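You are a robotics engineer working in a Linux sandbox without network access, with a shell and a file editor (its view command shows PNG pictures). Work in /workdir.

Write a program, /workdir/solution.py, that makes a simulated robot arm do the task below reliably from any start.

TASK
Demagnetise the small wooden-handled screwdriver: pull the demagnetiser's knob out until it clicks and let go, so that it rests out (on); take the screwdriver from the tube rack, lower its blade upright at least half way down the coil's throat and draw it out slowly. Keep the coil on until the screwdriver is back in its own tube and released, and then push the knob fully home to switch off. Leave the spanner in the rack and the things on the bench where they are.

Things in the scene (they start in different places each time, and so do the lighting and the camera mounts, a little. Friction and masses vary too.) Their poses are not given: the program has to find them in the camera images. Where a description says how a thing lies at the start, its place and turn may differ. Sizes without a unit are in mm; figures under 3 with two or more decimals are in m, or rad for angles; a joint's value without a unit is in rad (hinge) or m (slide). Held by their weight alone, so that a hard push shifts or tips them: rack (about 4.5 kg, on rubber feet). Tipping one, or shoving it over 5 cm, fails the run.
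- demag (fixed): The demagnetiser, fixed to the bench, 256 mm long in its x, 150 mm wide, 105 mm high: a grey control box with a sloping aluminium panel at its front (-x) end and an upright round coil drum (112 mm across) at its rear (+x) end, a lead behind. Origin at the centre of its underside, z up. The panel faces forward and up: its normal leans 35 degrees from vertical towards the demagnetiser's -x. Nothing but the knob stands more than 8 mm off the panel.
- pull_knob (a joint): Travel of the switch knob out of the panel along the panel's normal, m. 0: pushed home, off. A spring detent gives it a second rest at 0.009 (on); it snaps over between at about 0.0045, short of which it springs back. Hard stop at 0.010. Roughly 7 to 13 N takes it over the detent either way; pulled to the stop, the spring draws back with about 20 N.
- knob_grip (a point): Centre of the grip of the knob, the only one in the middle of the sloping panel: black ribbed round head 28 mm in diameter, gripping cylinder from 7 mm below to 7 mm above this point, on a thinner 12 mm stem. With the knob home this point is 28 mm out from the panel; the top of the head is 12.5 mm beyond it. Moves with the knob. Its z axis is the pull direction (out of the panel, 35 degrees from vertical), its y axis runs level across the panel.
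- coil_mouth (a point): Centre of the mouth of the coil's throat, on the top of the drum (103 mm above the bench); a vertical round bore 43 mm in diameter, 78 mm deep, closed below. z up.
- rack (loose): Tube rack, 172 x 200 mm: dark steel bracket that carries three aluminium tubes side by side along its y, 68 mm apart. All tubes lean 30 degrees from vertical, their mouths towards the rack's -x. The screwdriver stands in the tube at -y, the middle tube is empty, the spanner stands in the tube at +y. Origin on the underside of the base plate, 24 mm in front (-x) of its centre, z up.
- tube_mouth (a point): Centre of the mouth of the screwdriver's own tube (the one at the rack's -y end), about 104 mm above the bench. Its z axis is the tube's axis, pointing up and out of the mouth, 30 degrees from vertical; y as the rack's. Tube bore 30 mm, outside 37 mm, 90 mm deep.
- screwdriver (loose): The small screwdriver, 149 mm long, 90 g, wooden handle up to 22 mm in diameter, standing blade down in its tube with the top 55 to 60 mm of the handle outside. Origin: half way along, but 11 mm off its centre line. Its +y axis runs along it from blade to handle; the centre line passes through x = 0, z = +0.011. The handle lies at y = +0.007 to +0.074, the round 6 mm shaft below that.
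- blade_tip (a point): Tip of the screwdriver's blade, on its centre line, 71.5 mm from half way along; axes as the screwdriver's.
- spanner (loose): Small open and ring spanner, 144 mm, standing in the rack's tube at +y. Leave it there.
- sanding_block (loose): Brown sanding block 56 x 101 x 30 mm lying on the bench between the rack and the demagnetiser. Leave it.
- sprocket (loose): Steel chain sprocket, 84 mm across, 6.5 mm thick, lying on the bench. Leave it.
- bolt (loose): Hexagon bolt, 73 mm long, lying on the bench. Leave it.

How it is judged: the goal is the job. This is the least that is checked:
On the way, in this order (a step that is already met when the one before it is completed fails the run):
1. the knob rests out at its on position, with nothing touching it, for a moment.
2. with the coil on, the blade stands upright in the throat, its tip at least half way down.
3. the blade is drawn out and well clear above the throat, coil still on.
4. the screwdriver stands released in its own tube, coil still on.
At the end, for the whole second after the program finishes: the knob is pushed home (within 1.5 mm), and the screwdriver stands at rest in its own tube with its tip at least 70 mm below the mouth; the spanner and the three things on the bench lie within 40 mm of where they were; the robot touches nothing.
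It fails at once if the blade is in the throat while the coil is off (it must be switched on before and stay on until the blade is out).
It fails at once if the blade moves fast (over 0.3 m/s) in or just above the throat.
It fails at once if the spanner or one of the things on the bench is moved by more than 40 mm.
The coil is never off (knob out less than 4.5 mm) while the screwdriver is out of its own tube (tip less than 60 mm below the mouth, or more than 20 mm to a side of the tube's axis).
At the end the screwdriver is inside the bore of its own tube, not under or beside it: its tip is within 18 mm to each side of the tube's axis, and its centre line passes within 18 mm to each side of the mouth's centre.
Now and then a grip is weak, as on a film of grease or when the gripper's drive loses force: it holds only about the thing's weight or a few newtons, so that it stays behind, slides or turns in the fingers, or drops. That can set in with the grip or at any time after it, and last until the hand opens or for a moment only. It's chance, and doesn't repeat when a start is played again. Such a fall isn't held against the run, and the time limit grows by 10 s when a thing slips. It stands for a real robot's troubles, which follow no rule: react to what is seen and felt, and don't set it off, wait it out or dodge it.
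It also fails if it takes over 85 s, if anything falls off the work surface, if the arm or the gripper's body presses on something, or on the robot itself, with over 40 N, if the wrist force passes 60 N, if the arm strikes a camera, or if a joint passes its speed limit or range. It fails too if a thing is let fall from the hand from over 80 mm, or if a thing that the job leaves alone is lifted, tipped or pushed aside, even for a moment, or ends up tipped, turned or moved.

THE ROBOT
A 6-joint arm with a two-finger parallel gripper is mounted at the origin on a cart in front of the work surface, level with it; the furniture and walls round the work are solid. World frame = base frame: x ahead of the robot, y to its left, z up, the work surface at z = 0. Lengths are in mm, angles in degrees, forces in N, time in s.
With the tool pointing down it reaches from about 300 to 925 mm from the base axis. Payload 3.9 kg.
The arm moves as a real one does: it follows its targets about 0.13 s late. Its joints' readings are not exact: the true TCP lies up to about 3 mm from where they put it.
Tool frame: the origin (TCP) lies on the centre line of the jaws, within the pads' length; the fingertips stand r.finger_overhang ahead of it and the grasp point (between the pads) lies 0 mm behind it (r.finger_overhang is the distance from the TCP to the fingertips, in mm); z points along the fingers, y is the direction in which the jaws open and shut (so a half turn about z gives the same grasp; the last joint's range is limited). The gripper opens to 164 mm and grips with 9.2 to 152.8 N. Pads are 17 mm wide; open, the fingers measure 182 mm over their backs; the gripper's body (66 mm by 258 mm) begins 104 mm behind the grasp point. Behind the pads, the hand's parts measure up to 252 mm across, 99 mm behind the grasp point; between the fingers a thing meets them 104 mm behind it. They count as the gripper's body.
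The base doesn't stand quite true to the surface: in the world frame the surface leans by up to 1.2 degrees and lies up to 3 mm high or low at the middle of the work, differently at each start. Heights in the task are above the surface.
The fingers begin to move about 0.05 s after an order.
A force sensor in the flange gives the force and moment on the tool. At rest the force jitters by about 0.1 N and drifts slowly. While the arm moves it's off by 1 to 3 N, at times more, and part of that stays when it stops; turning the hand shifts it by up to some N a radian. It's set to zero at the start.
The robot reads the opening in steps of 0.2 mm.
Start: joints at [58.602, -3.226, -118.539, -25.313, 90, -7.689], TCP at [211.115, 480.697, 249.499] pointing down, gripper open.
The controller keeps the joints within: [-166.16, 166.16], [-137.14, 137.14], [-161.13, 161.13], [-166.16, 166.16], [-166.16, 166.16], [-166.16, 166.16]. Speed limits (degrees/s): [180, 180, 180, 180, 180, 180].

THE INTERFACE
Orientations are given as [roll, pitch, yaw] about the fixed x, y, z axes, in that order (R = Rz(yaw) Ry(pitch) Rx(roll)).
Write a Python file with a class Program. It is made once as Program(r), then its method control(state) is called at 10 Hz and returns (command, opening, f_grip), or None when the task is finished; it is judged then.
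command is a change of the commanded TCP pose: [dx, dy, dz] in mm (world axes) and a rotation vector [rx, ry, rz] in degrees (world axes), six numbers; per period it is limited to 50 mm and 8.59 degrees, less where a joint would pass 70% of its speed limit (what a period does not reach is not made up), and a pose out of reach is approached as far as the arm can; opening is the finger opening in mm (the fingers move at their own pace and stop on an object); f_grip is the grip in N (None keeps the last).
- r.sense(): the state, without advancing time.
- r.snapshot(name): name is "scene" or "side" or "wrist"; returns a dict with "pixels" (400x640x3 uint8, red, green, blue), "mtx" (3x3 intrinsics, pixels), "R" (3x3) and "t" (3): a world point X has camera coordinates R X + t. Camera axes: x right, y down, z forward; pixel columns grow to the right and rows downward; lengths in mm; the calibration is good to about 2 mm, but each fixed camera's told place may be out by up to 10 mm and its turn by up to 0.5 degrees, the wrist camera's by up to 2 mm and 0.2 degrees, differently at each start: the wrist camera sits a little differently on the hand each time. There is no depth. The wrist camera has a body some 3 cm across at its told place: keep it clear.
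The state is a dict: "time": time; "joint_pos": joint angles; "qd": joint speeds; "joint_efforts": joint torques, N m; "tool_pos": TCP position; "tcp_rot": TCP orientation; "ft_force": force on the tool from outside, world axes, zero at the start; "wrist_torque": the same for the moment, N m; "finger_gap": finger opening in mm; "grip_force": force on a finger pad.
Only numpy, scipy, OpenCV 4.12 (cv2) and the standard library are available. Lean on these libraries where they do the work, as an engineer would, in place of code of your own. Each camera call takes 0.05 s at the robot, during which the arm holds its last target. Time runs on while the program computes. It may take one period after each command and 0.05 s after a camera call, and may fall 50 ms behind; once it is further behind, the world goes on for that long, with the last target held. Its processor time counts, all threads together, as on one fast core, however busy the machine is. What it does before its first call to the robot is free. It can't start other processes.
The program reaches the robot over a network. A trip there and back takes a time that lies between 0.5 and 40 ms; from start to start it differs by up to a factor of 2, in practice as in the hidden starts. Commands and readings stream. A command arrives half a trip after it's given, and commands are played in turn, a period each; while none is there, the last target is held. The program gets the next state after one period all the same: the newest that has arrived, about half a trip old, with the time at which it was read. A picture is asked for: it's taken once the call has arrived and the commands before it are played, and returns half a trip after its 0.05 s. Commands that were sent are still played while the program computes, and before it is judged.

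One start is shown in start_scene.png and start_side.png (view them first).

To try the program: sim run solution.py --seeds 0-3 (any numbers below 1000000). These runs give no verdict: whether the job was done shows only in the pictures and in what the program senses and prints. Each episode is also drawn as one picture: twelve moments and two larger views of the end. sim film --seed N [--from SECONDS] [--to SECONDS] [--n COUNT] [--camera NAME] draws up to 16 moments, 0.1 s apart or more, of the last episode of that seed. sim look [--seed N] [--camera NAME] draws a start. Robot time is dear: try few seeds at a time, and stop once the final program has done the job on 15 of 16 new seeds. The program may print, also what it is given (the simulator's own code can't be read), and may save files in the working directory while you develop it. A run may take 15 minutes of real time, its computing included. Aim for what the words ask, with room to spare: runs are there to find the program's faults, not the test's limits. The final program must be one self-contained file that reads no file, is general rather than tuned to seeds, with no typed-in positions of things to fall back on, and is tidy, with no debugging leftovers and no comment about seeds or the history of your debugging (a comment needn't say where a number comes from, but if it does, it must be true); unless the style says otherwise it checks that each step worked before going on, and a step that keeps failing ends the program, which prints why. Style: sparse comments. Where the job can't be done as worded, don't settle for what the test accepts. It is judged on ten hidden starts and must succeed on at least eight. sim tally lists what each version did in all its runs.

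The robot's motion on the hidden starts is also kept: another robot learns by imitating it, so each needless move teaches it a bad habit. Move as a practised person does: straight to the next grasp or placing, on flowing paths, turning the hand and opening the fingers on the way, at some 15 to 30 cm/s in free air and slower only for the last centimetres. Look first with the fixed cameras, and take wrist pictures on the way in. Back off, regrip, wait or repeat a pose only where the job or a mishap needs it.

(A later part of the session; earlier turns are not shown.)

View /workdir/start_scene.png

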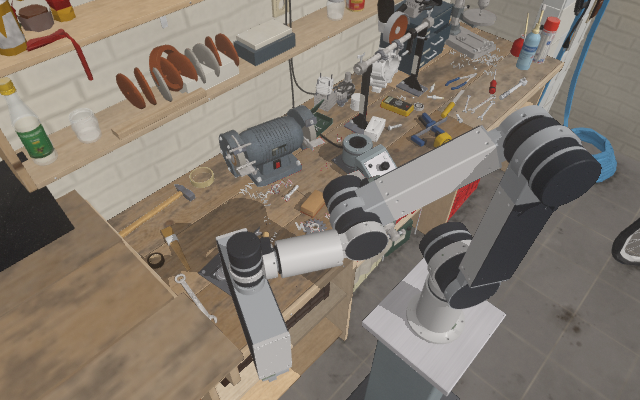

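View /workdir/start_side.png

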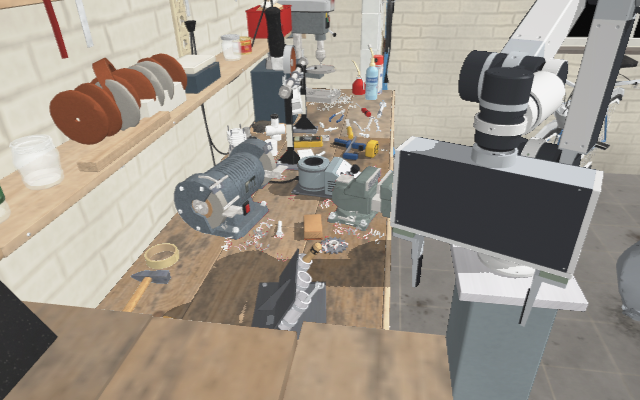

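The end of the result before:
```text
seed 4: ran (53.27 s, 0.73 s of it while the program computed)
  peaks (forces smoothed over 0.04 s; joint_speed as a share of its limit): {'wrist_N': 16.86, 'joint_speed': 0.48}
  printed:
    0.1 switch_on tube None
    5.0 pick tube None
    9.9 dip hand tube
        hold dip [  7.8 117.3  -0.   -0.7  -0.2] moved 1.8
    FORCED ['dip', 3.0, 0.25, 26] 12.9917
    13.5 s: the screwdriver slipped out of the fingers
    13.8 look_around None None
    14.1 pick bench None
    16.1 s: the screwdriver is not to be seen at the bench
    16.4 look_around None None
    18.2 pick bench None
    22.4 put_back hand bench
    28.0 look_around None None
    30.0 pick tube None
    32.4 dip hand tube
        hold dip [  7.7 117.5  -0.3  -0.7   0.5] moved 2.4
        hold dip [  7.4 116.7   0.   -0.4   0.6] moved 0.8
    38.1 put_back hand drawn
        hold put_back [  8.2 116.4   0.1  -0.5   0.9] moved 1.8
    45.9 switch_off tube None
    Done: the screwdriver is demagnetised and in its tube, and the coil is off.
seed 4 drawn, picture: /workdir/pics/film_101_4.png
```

```bash
cd /workdir && md5sum solution.py && sim run solution.py --seeds 200-207 | grep -v printed && sim run solution.py --seeds 208-215 | grep -v printed
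```

```text
3966720724d08c44c542a3de19e5c2da  solution.py
seed 200: ran (28.95 s, 0.21 s of it while the program computed)
  peaks (forces smoothed over 0.04 s; joint_speed as a share of its limit): {'wrist_N': 18.4, 'joint_speed': 0.3}
    Done: the screwdriver is demagnetised and in its tube, and the coil is off.
seed 201: ran (31.57 s, 0.24 s of it while the program computed)
  peaks (forces smoothed over 0.04 s; joint_speed as a share of its limit): {'wrist_N': 12.56, 'joint_speed': 0.3}
    Done: the screwdriver is demagnetised and in its tube, and the coil is off.
seed 202: ran (30.05 s, 0.27 s of it while the program computed)
  peaks (forces smoothed over 0.04 s; joint_speed as a share of its limit): {'wrist_N': 13.07, 'joint_speed': 0.35}
    Done: the screwdriver is demagnetised and in its tube, and the coil is off.
seed 203: ran (30.95 s, 0.23 s of it while the program computed)
  peaks (forces smoothed over 0.04 s; joint_speed as a share of its limit): {'wrist_N': 14.6, 'joint_speed': 0.31}
    Done: the screwdriver is demagnetised and in its tube, and the coil is off.
seed 204: ran (30.38 s, 0.23 s of it while the program computed)
  peaks (forces smoothed over 0.04 s; joint_speed as a share of its limit): {'wrist_N': 20.13, 'joint_speed': 0.28}
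    Done: the screwdriver is demagnetised and in its tube, and the coil is off.
seed 205: ran (30.2 s, 0.2 s of it while the program computed)
  peaks (forces smoothed over 0.04 s; joint_speed as a share of its limit): {'wrist_N': 18.06, 'joint_speed': 0.3}
    Done: the screwdriver is demagnetised and in its tube, and the coil is off.
seed 206: ran (31.02 s, 0.2 s of it while the program computed)
  peaks (forces smoothed over 0.04 s; joint_speed as a share of its limit): {'wrist_N': 12.36, 'joint_speed': 0.31}
    Done: the screwdriver is demagnetised and in its tube, and the coil is off.
seed 207: ran (31.18 s, 0.22 s of it while the program computed)
  peaks (forces smoothed over 0.04 s; joint_speed as a share of its limit): {'wrist_N': 17.9, 'joint_speed': 0.33}
    Done: the screwdriver is demagnetised and in its tube, and the coil is off.
seed 200 drawn, picture: /workdir/pics/film_109_200.png
seed 201 drawn, picture: /workdir/pics/film_109_201.png
seed 202 drawn, picture: /workdir/pics/film_109_202.png
seed 203 drawn, picture: /workdir/pics/film_109_203.png
seed 204 drawn, picture: /workdir/pics/film_109_204.png
seed 205 drawn, picture: /workdir/pics/film_109_205.png
seed 206 drawn, picture: /workdir/pics/film_109_206.png
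seed 207 drawn, picture: /workdir/pics/film_109_207.png
8 run
seed 208: ran (32.34 s, 0.22 s of it while the program computed)
  peaks (forces smoothed over 0.04 s; joint_speed as a share of its limit): {'wrist_N': 6.46, 'joint_speed': 0.28}
    Done: the screwdriver is demagnetised and in its tube, and the coil is off.
seed 209: ran (29.55 s, 0.21 s of it while the program computed)
  peaks (forces smoothed over 0.04 s; joint_speed as a share of its limit): {'wrist_N': 8.33, 'joint_speed': 0.34}
    Done: the screwdriver is demagnetised and in its tube, and the coil is off.
seed 210: ran (29.75 s, 0.23 s of it while the program computed)
  peaks (forces smoothed over 0.04 s; joint_speed as a share of its limit): {'wrist_N': 8.63, 'joint_speed': 0.36}
    Done: the screwdriver is demagnetised and in its tube, and the coil is off.
seed 211: ran (29.67 s, 0.18 s of it while the program computed)
  peaks (forces smoothed over 0.04 s; joint_speed as a share of its limit): {'wrist_N': 10.94, 'joint_speed': 0.37}
    Done: the screwdriver is demagnetised and in its tube, and the coil is off.
seed 212: ran (29.83 s, 0.22 s of it while the program computed)
  peaks (forces smoothed over 0.04 s; joint_speed as a share of its limit): {'wrist_N': 12.56, 'joint_speed': 0.37}
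    Done: the screwdriver is demagnetised and in its tube, and the coil is off.
seed 213: ran (30.57 s, 0.32 s of it while the program computed)
  peaks (forces smoothed over 0.04 s; joint_speed as a share of its limit): {'wrist_N': 8.91, 'joint_speed': 0.32}
    Done: the screwdriver is demagnetised and in its tube, and the coil is off.
seed 214: ran (29.68 s, 0.23 s of it while the program computed)
  peaks (forces smoothed over 0.04 s; joint_speed as a share of its limit): {'wrist_N': 6.34, 'joint_speed': 0.38}
    Done: the screwdriver is demagnetised and in its tube, and the coil is off.
seed 215: ran (30.97 s, 0.18 s of it while the program computed)
  peaks (forces smoothed over 0.04 s; joint_speed as a share of its limit): {'wrist_N': 7.59, 'joint_speed': 0.34}
    Done: the screwdriver is demagnetised and in its tube, and the coil is off.
seed 208 drawn, picture: /workdir/pics/film_117_208.png
seed 209 drawn, picture: /workdir/pics/film_117_209.png
seed 210 drawn, picture: /workdir/pics/film_117_210.png
seed 211 drawn, picture: /workdir/pics/film_117_211.png
seed 212 drawn, picture: /workdir/pics/film_117_212.png
seed 213 drawn, picture: /workdir/pics/film_117_213.png
seed 214 drawn, picture: /workdir/pics/film_117_214.png
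seed 215 drawn, picture: /workdir/pics/film_117_215.png
8 run
```

```bash
cd /workdir && cat > chk.py <<'E'
import subprocess,cv2,numpy as np,glob,re
T=dict(zip(range(200,216),[28.95,31.57,30.05,30.95,30.38,30.2,31.02,31.18,32.34,29.55,29.75,29.67,29.83,30.57,29.68,30.97]))
E=[];R=[]
for s,t in T.items():
    im=cv2.imread(glob.glob(f'pics/film_1[01]?_{s}.png')[-1]); w=im[675:965,130:450]; sd=cv2.resize(im[760:1100,700:1100],(341,290))
    e=np.hstack([w,sd]); cv2.putText(e,str(s),(5,20),0,.7,(0,255,0),2); E.append(e)
    o=subprocess.run(f'sim film --seed {s} --from {t-16:.1f} --to {t-5.5:.1f} --n 16 --camera wrist',shell=True,capture_output=True,text=True).stdout
    f=cv2.imread(o.split()[-1]); fr=[f[225*(k//4):225*(k//4)+150,300*(k%4)+70:300*(k%4)+200] for k in (0,1,2,3,4,5,10,11,12,13,14,15)]
    r=np.hstack(fr); cv2.putText(r,str(s),(5,20),0,.7,(0,255,0),2); R.append(r)
E+=[E[0]*0]*2
cv2.imwrite('e.png',np.vstack([np.hstack(E[i:i+3]) for i in range(0,18,3)]))
cv2.imwrite('r1.png',np.vstack(R[:8]));cv2.imwrite('r2.png',np.vstack(R[8:]))
E
python3 chk.py; sim tally | tail -15
```

View /workdir/e.png

View /workdir/r1.png

View /workdir/r2.png

```text
versions 1-11: 41 runs
version 12, dev.py: 18 runs, on seeds 4,6-7,13,20-33; peak wrist force 24 N, highest fall 916 mm, largest shift of a thing to be left alone 31 mm
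version 13, dev.py: 5 runs, on seeds 4,14-15,22,33; peak wrist force 46 N, highest fall 178 mm, largest shift of a thing to be left alone 1 mm
version 14, dev.py: 6 runs, on seeds 4,12,15,17,19,22; peak wrist force 41 N, highest fall 189 mm, largest shift of a thing to be left alone 0 mm
version 15, dev.py: 3 runs, on seeds 15,22,33; peak wrist force 28 N, highest fall 112 mm, largest shift of a thing to be left alone 0 mm
version 16, dev.py: 2 runs, on seeds 11,22; peak wrist force 14 N, highest fall 130 mm, largest shift of a thing to be left alone 0 mm
version 17, dev.py: 2 runs, on seeds 11,22; peak wrist force 21 N, highest fall 143 mm, largest shift of a thing to be left alone 0 mm
version 18, dev.py: 1 runs, on seeds 22; peak wrist force 35 N, highest fall 116 mm, largest shift of a thing to be left alone 0 mm
version 19, solution.py: 16 runs, on seeds 100-115; peak wrist force 19 N, highest fall 2 mm, largest shift of a thing to be left alone 0 mm
version 20, dev.py: 4 runs, on seeds 110,112-113,115; peak wrist force 29 N, highest fall 2 mm, largest shift of a thing to be left alone 0 mm
version 21, dev.py: 2 runs, on seeds 4,115; peak wrist force 17 N, highest fall 735 mm, largest shift of a thing to be left alone 0 mm
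version 22, dev.py: 1 runs, on seeds 4; peak wrist force 17 N, highest fall 164 mm, largest shift of a thing to be left alone 0 mm
version 23, solution.py as it stands: 16 runs, on seeds 200-215; peak wrist force 20 N, highest fall 2 mm, largest shift of a thing to be left alone 0 mm
```

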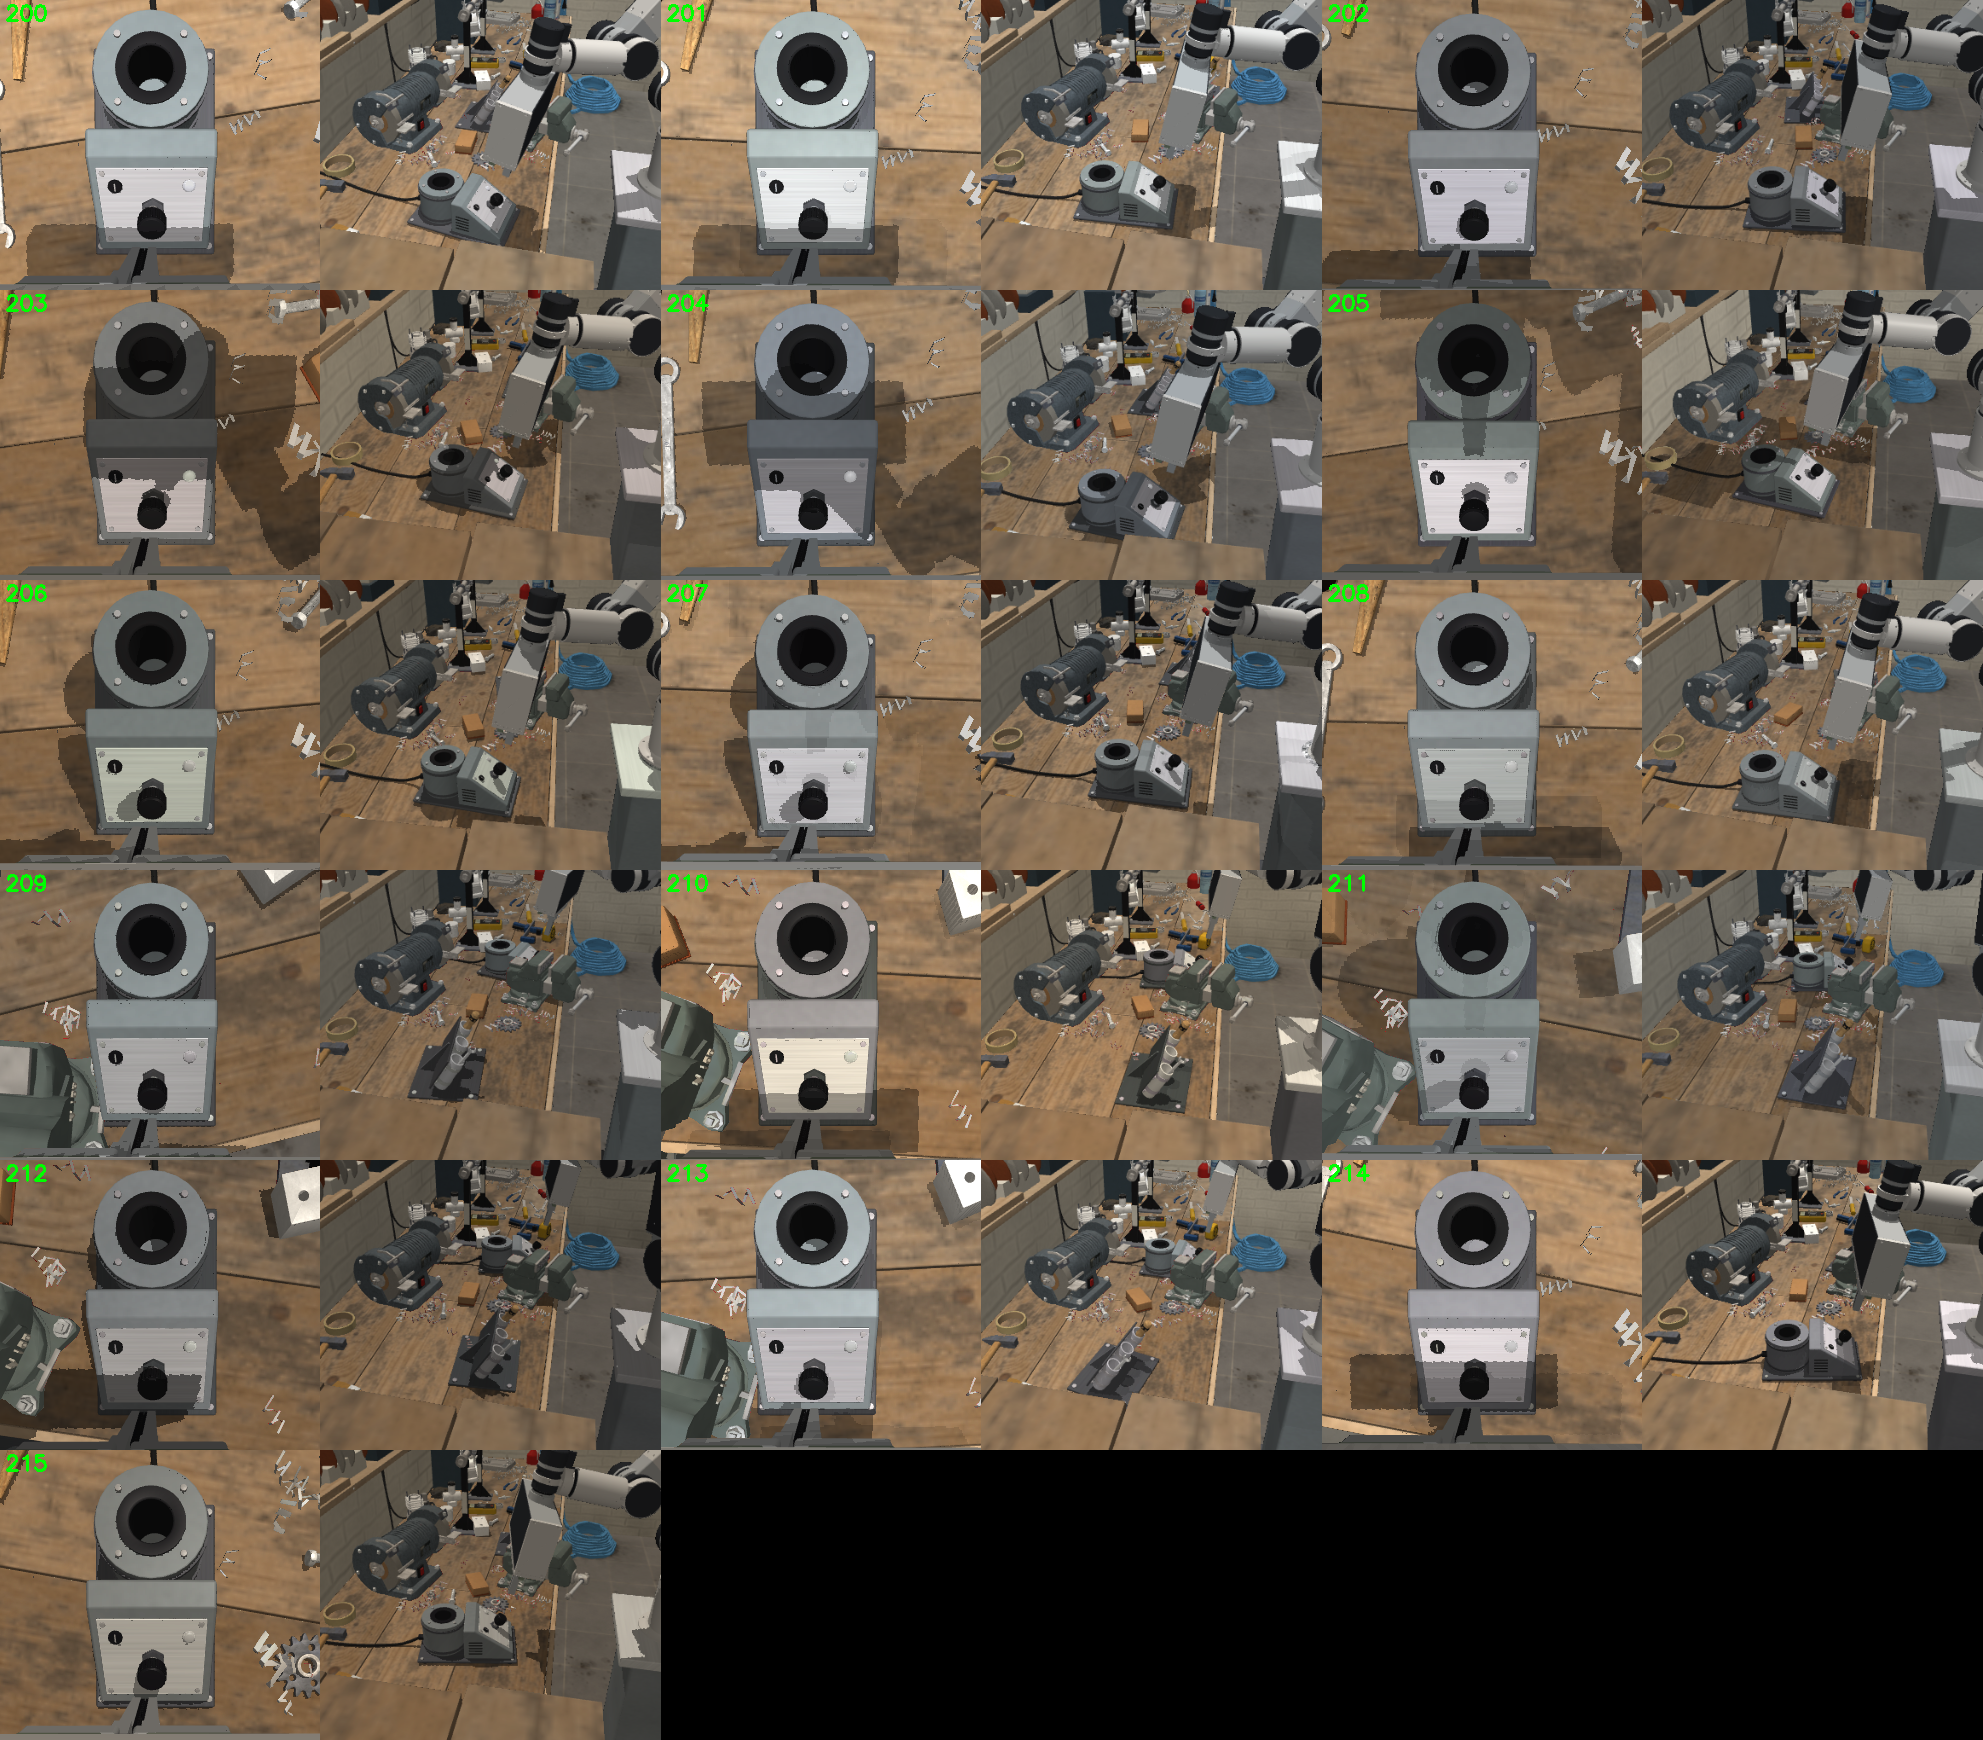

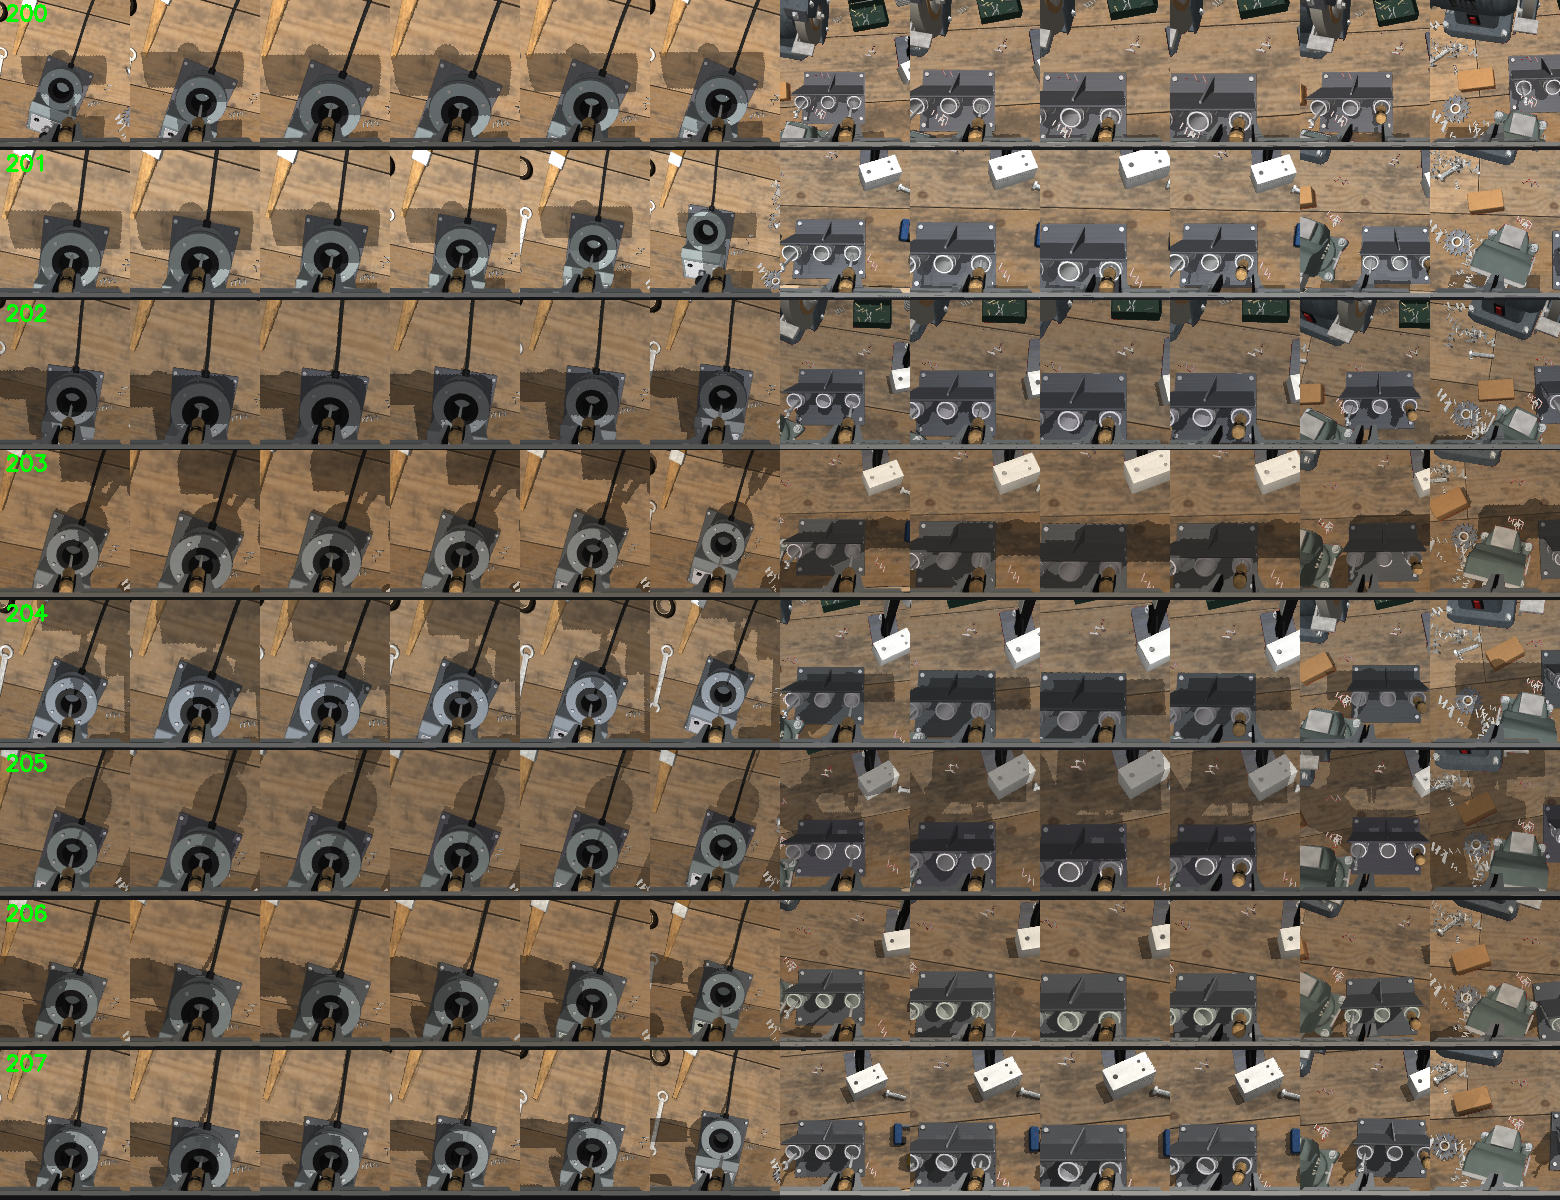

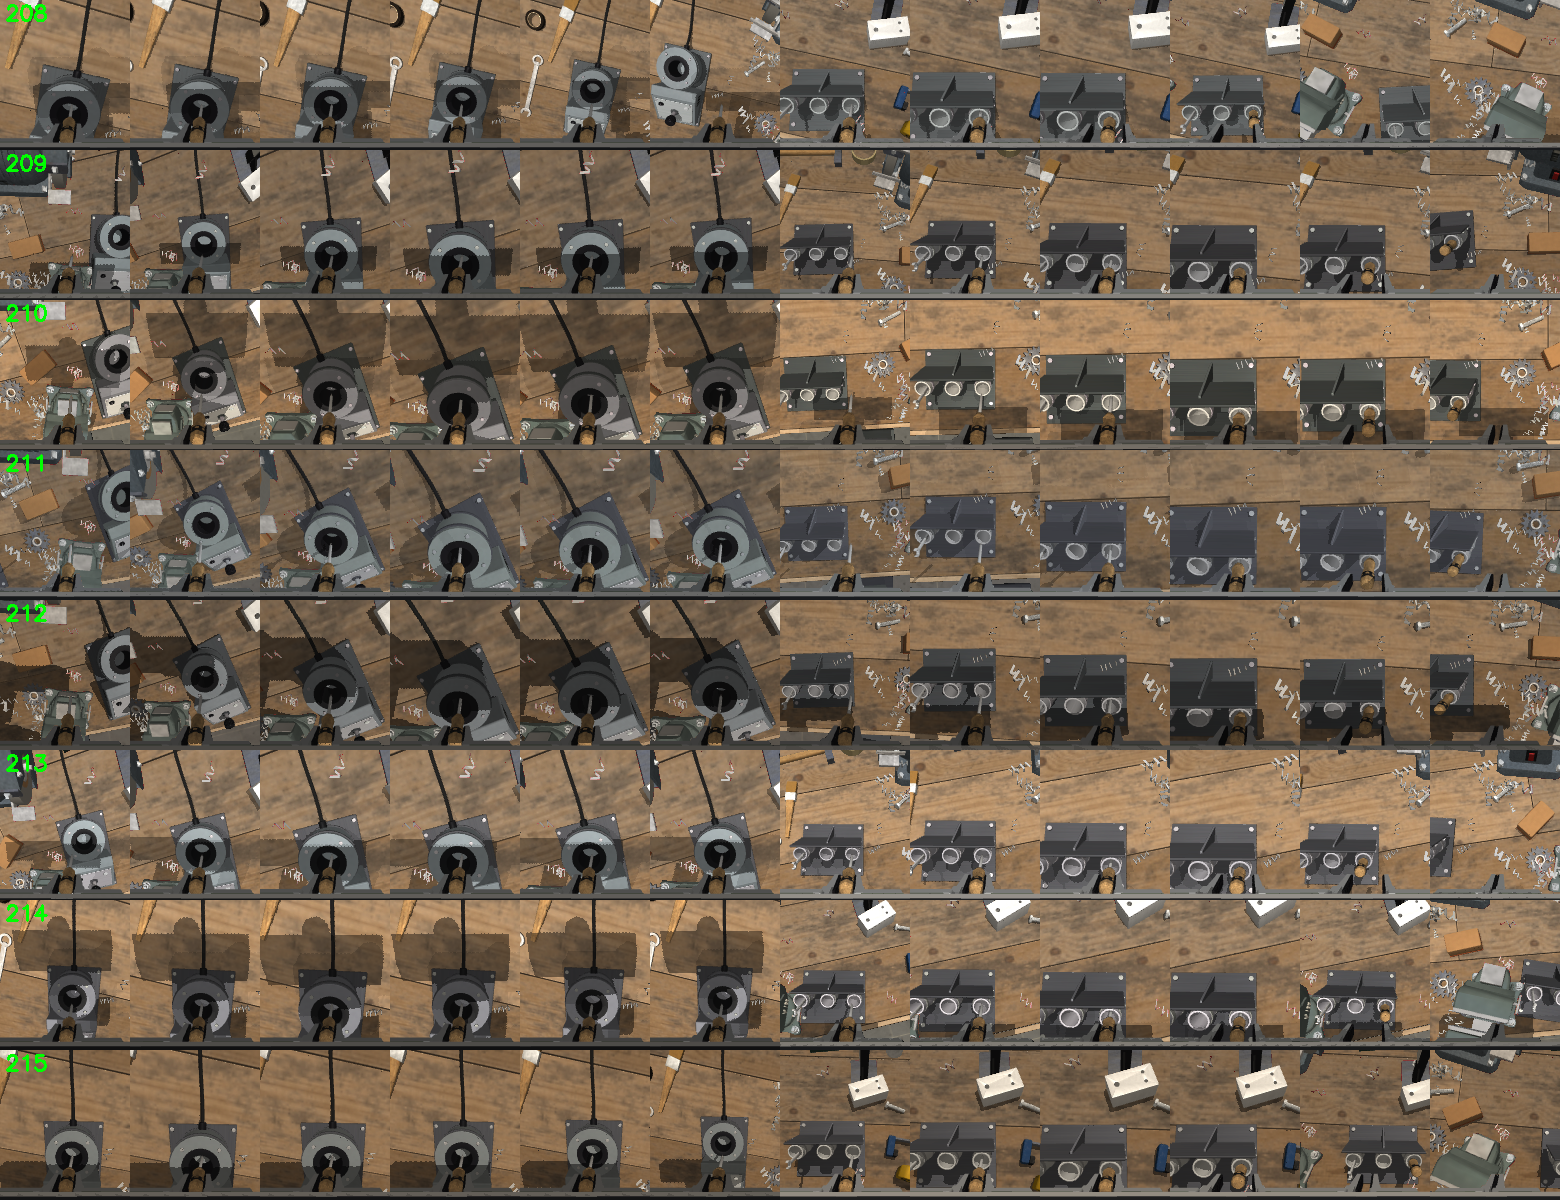

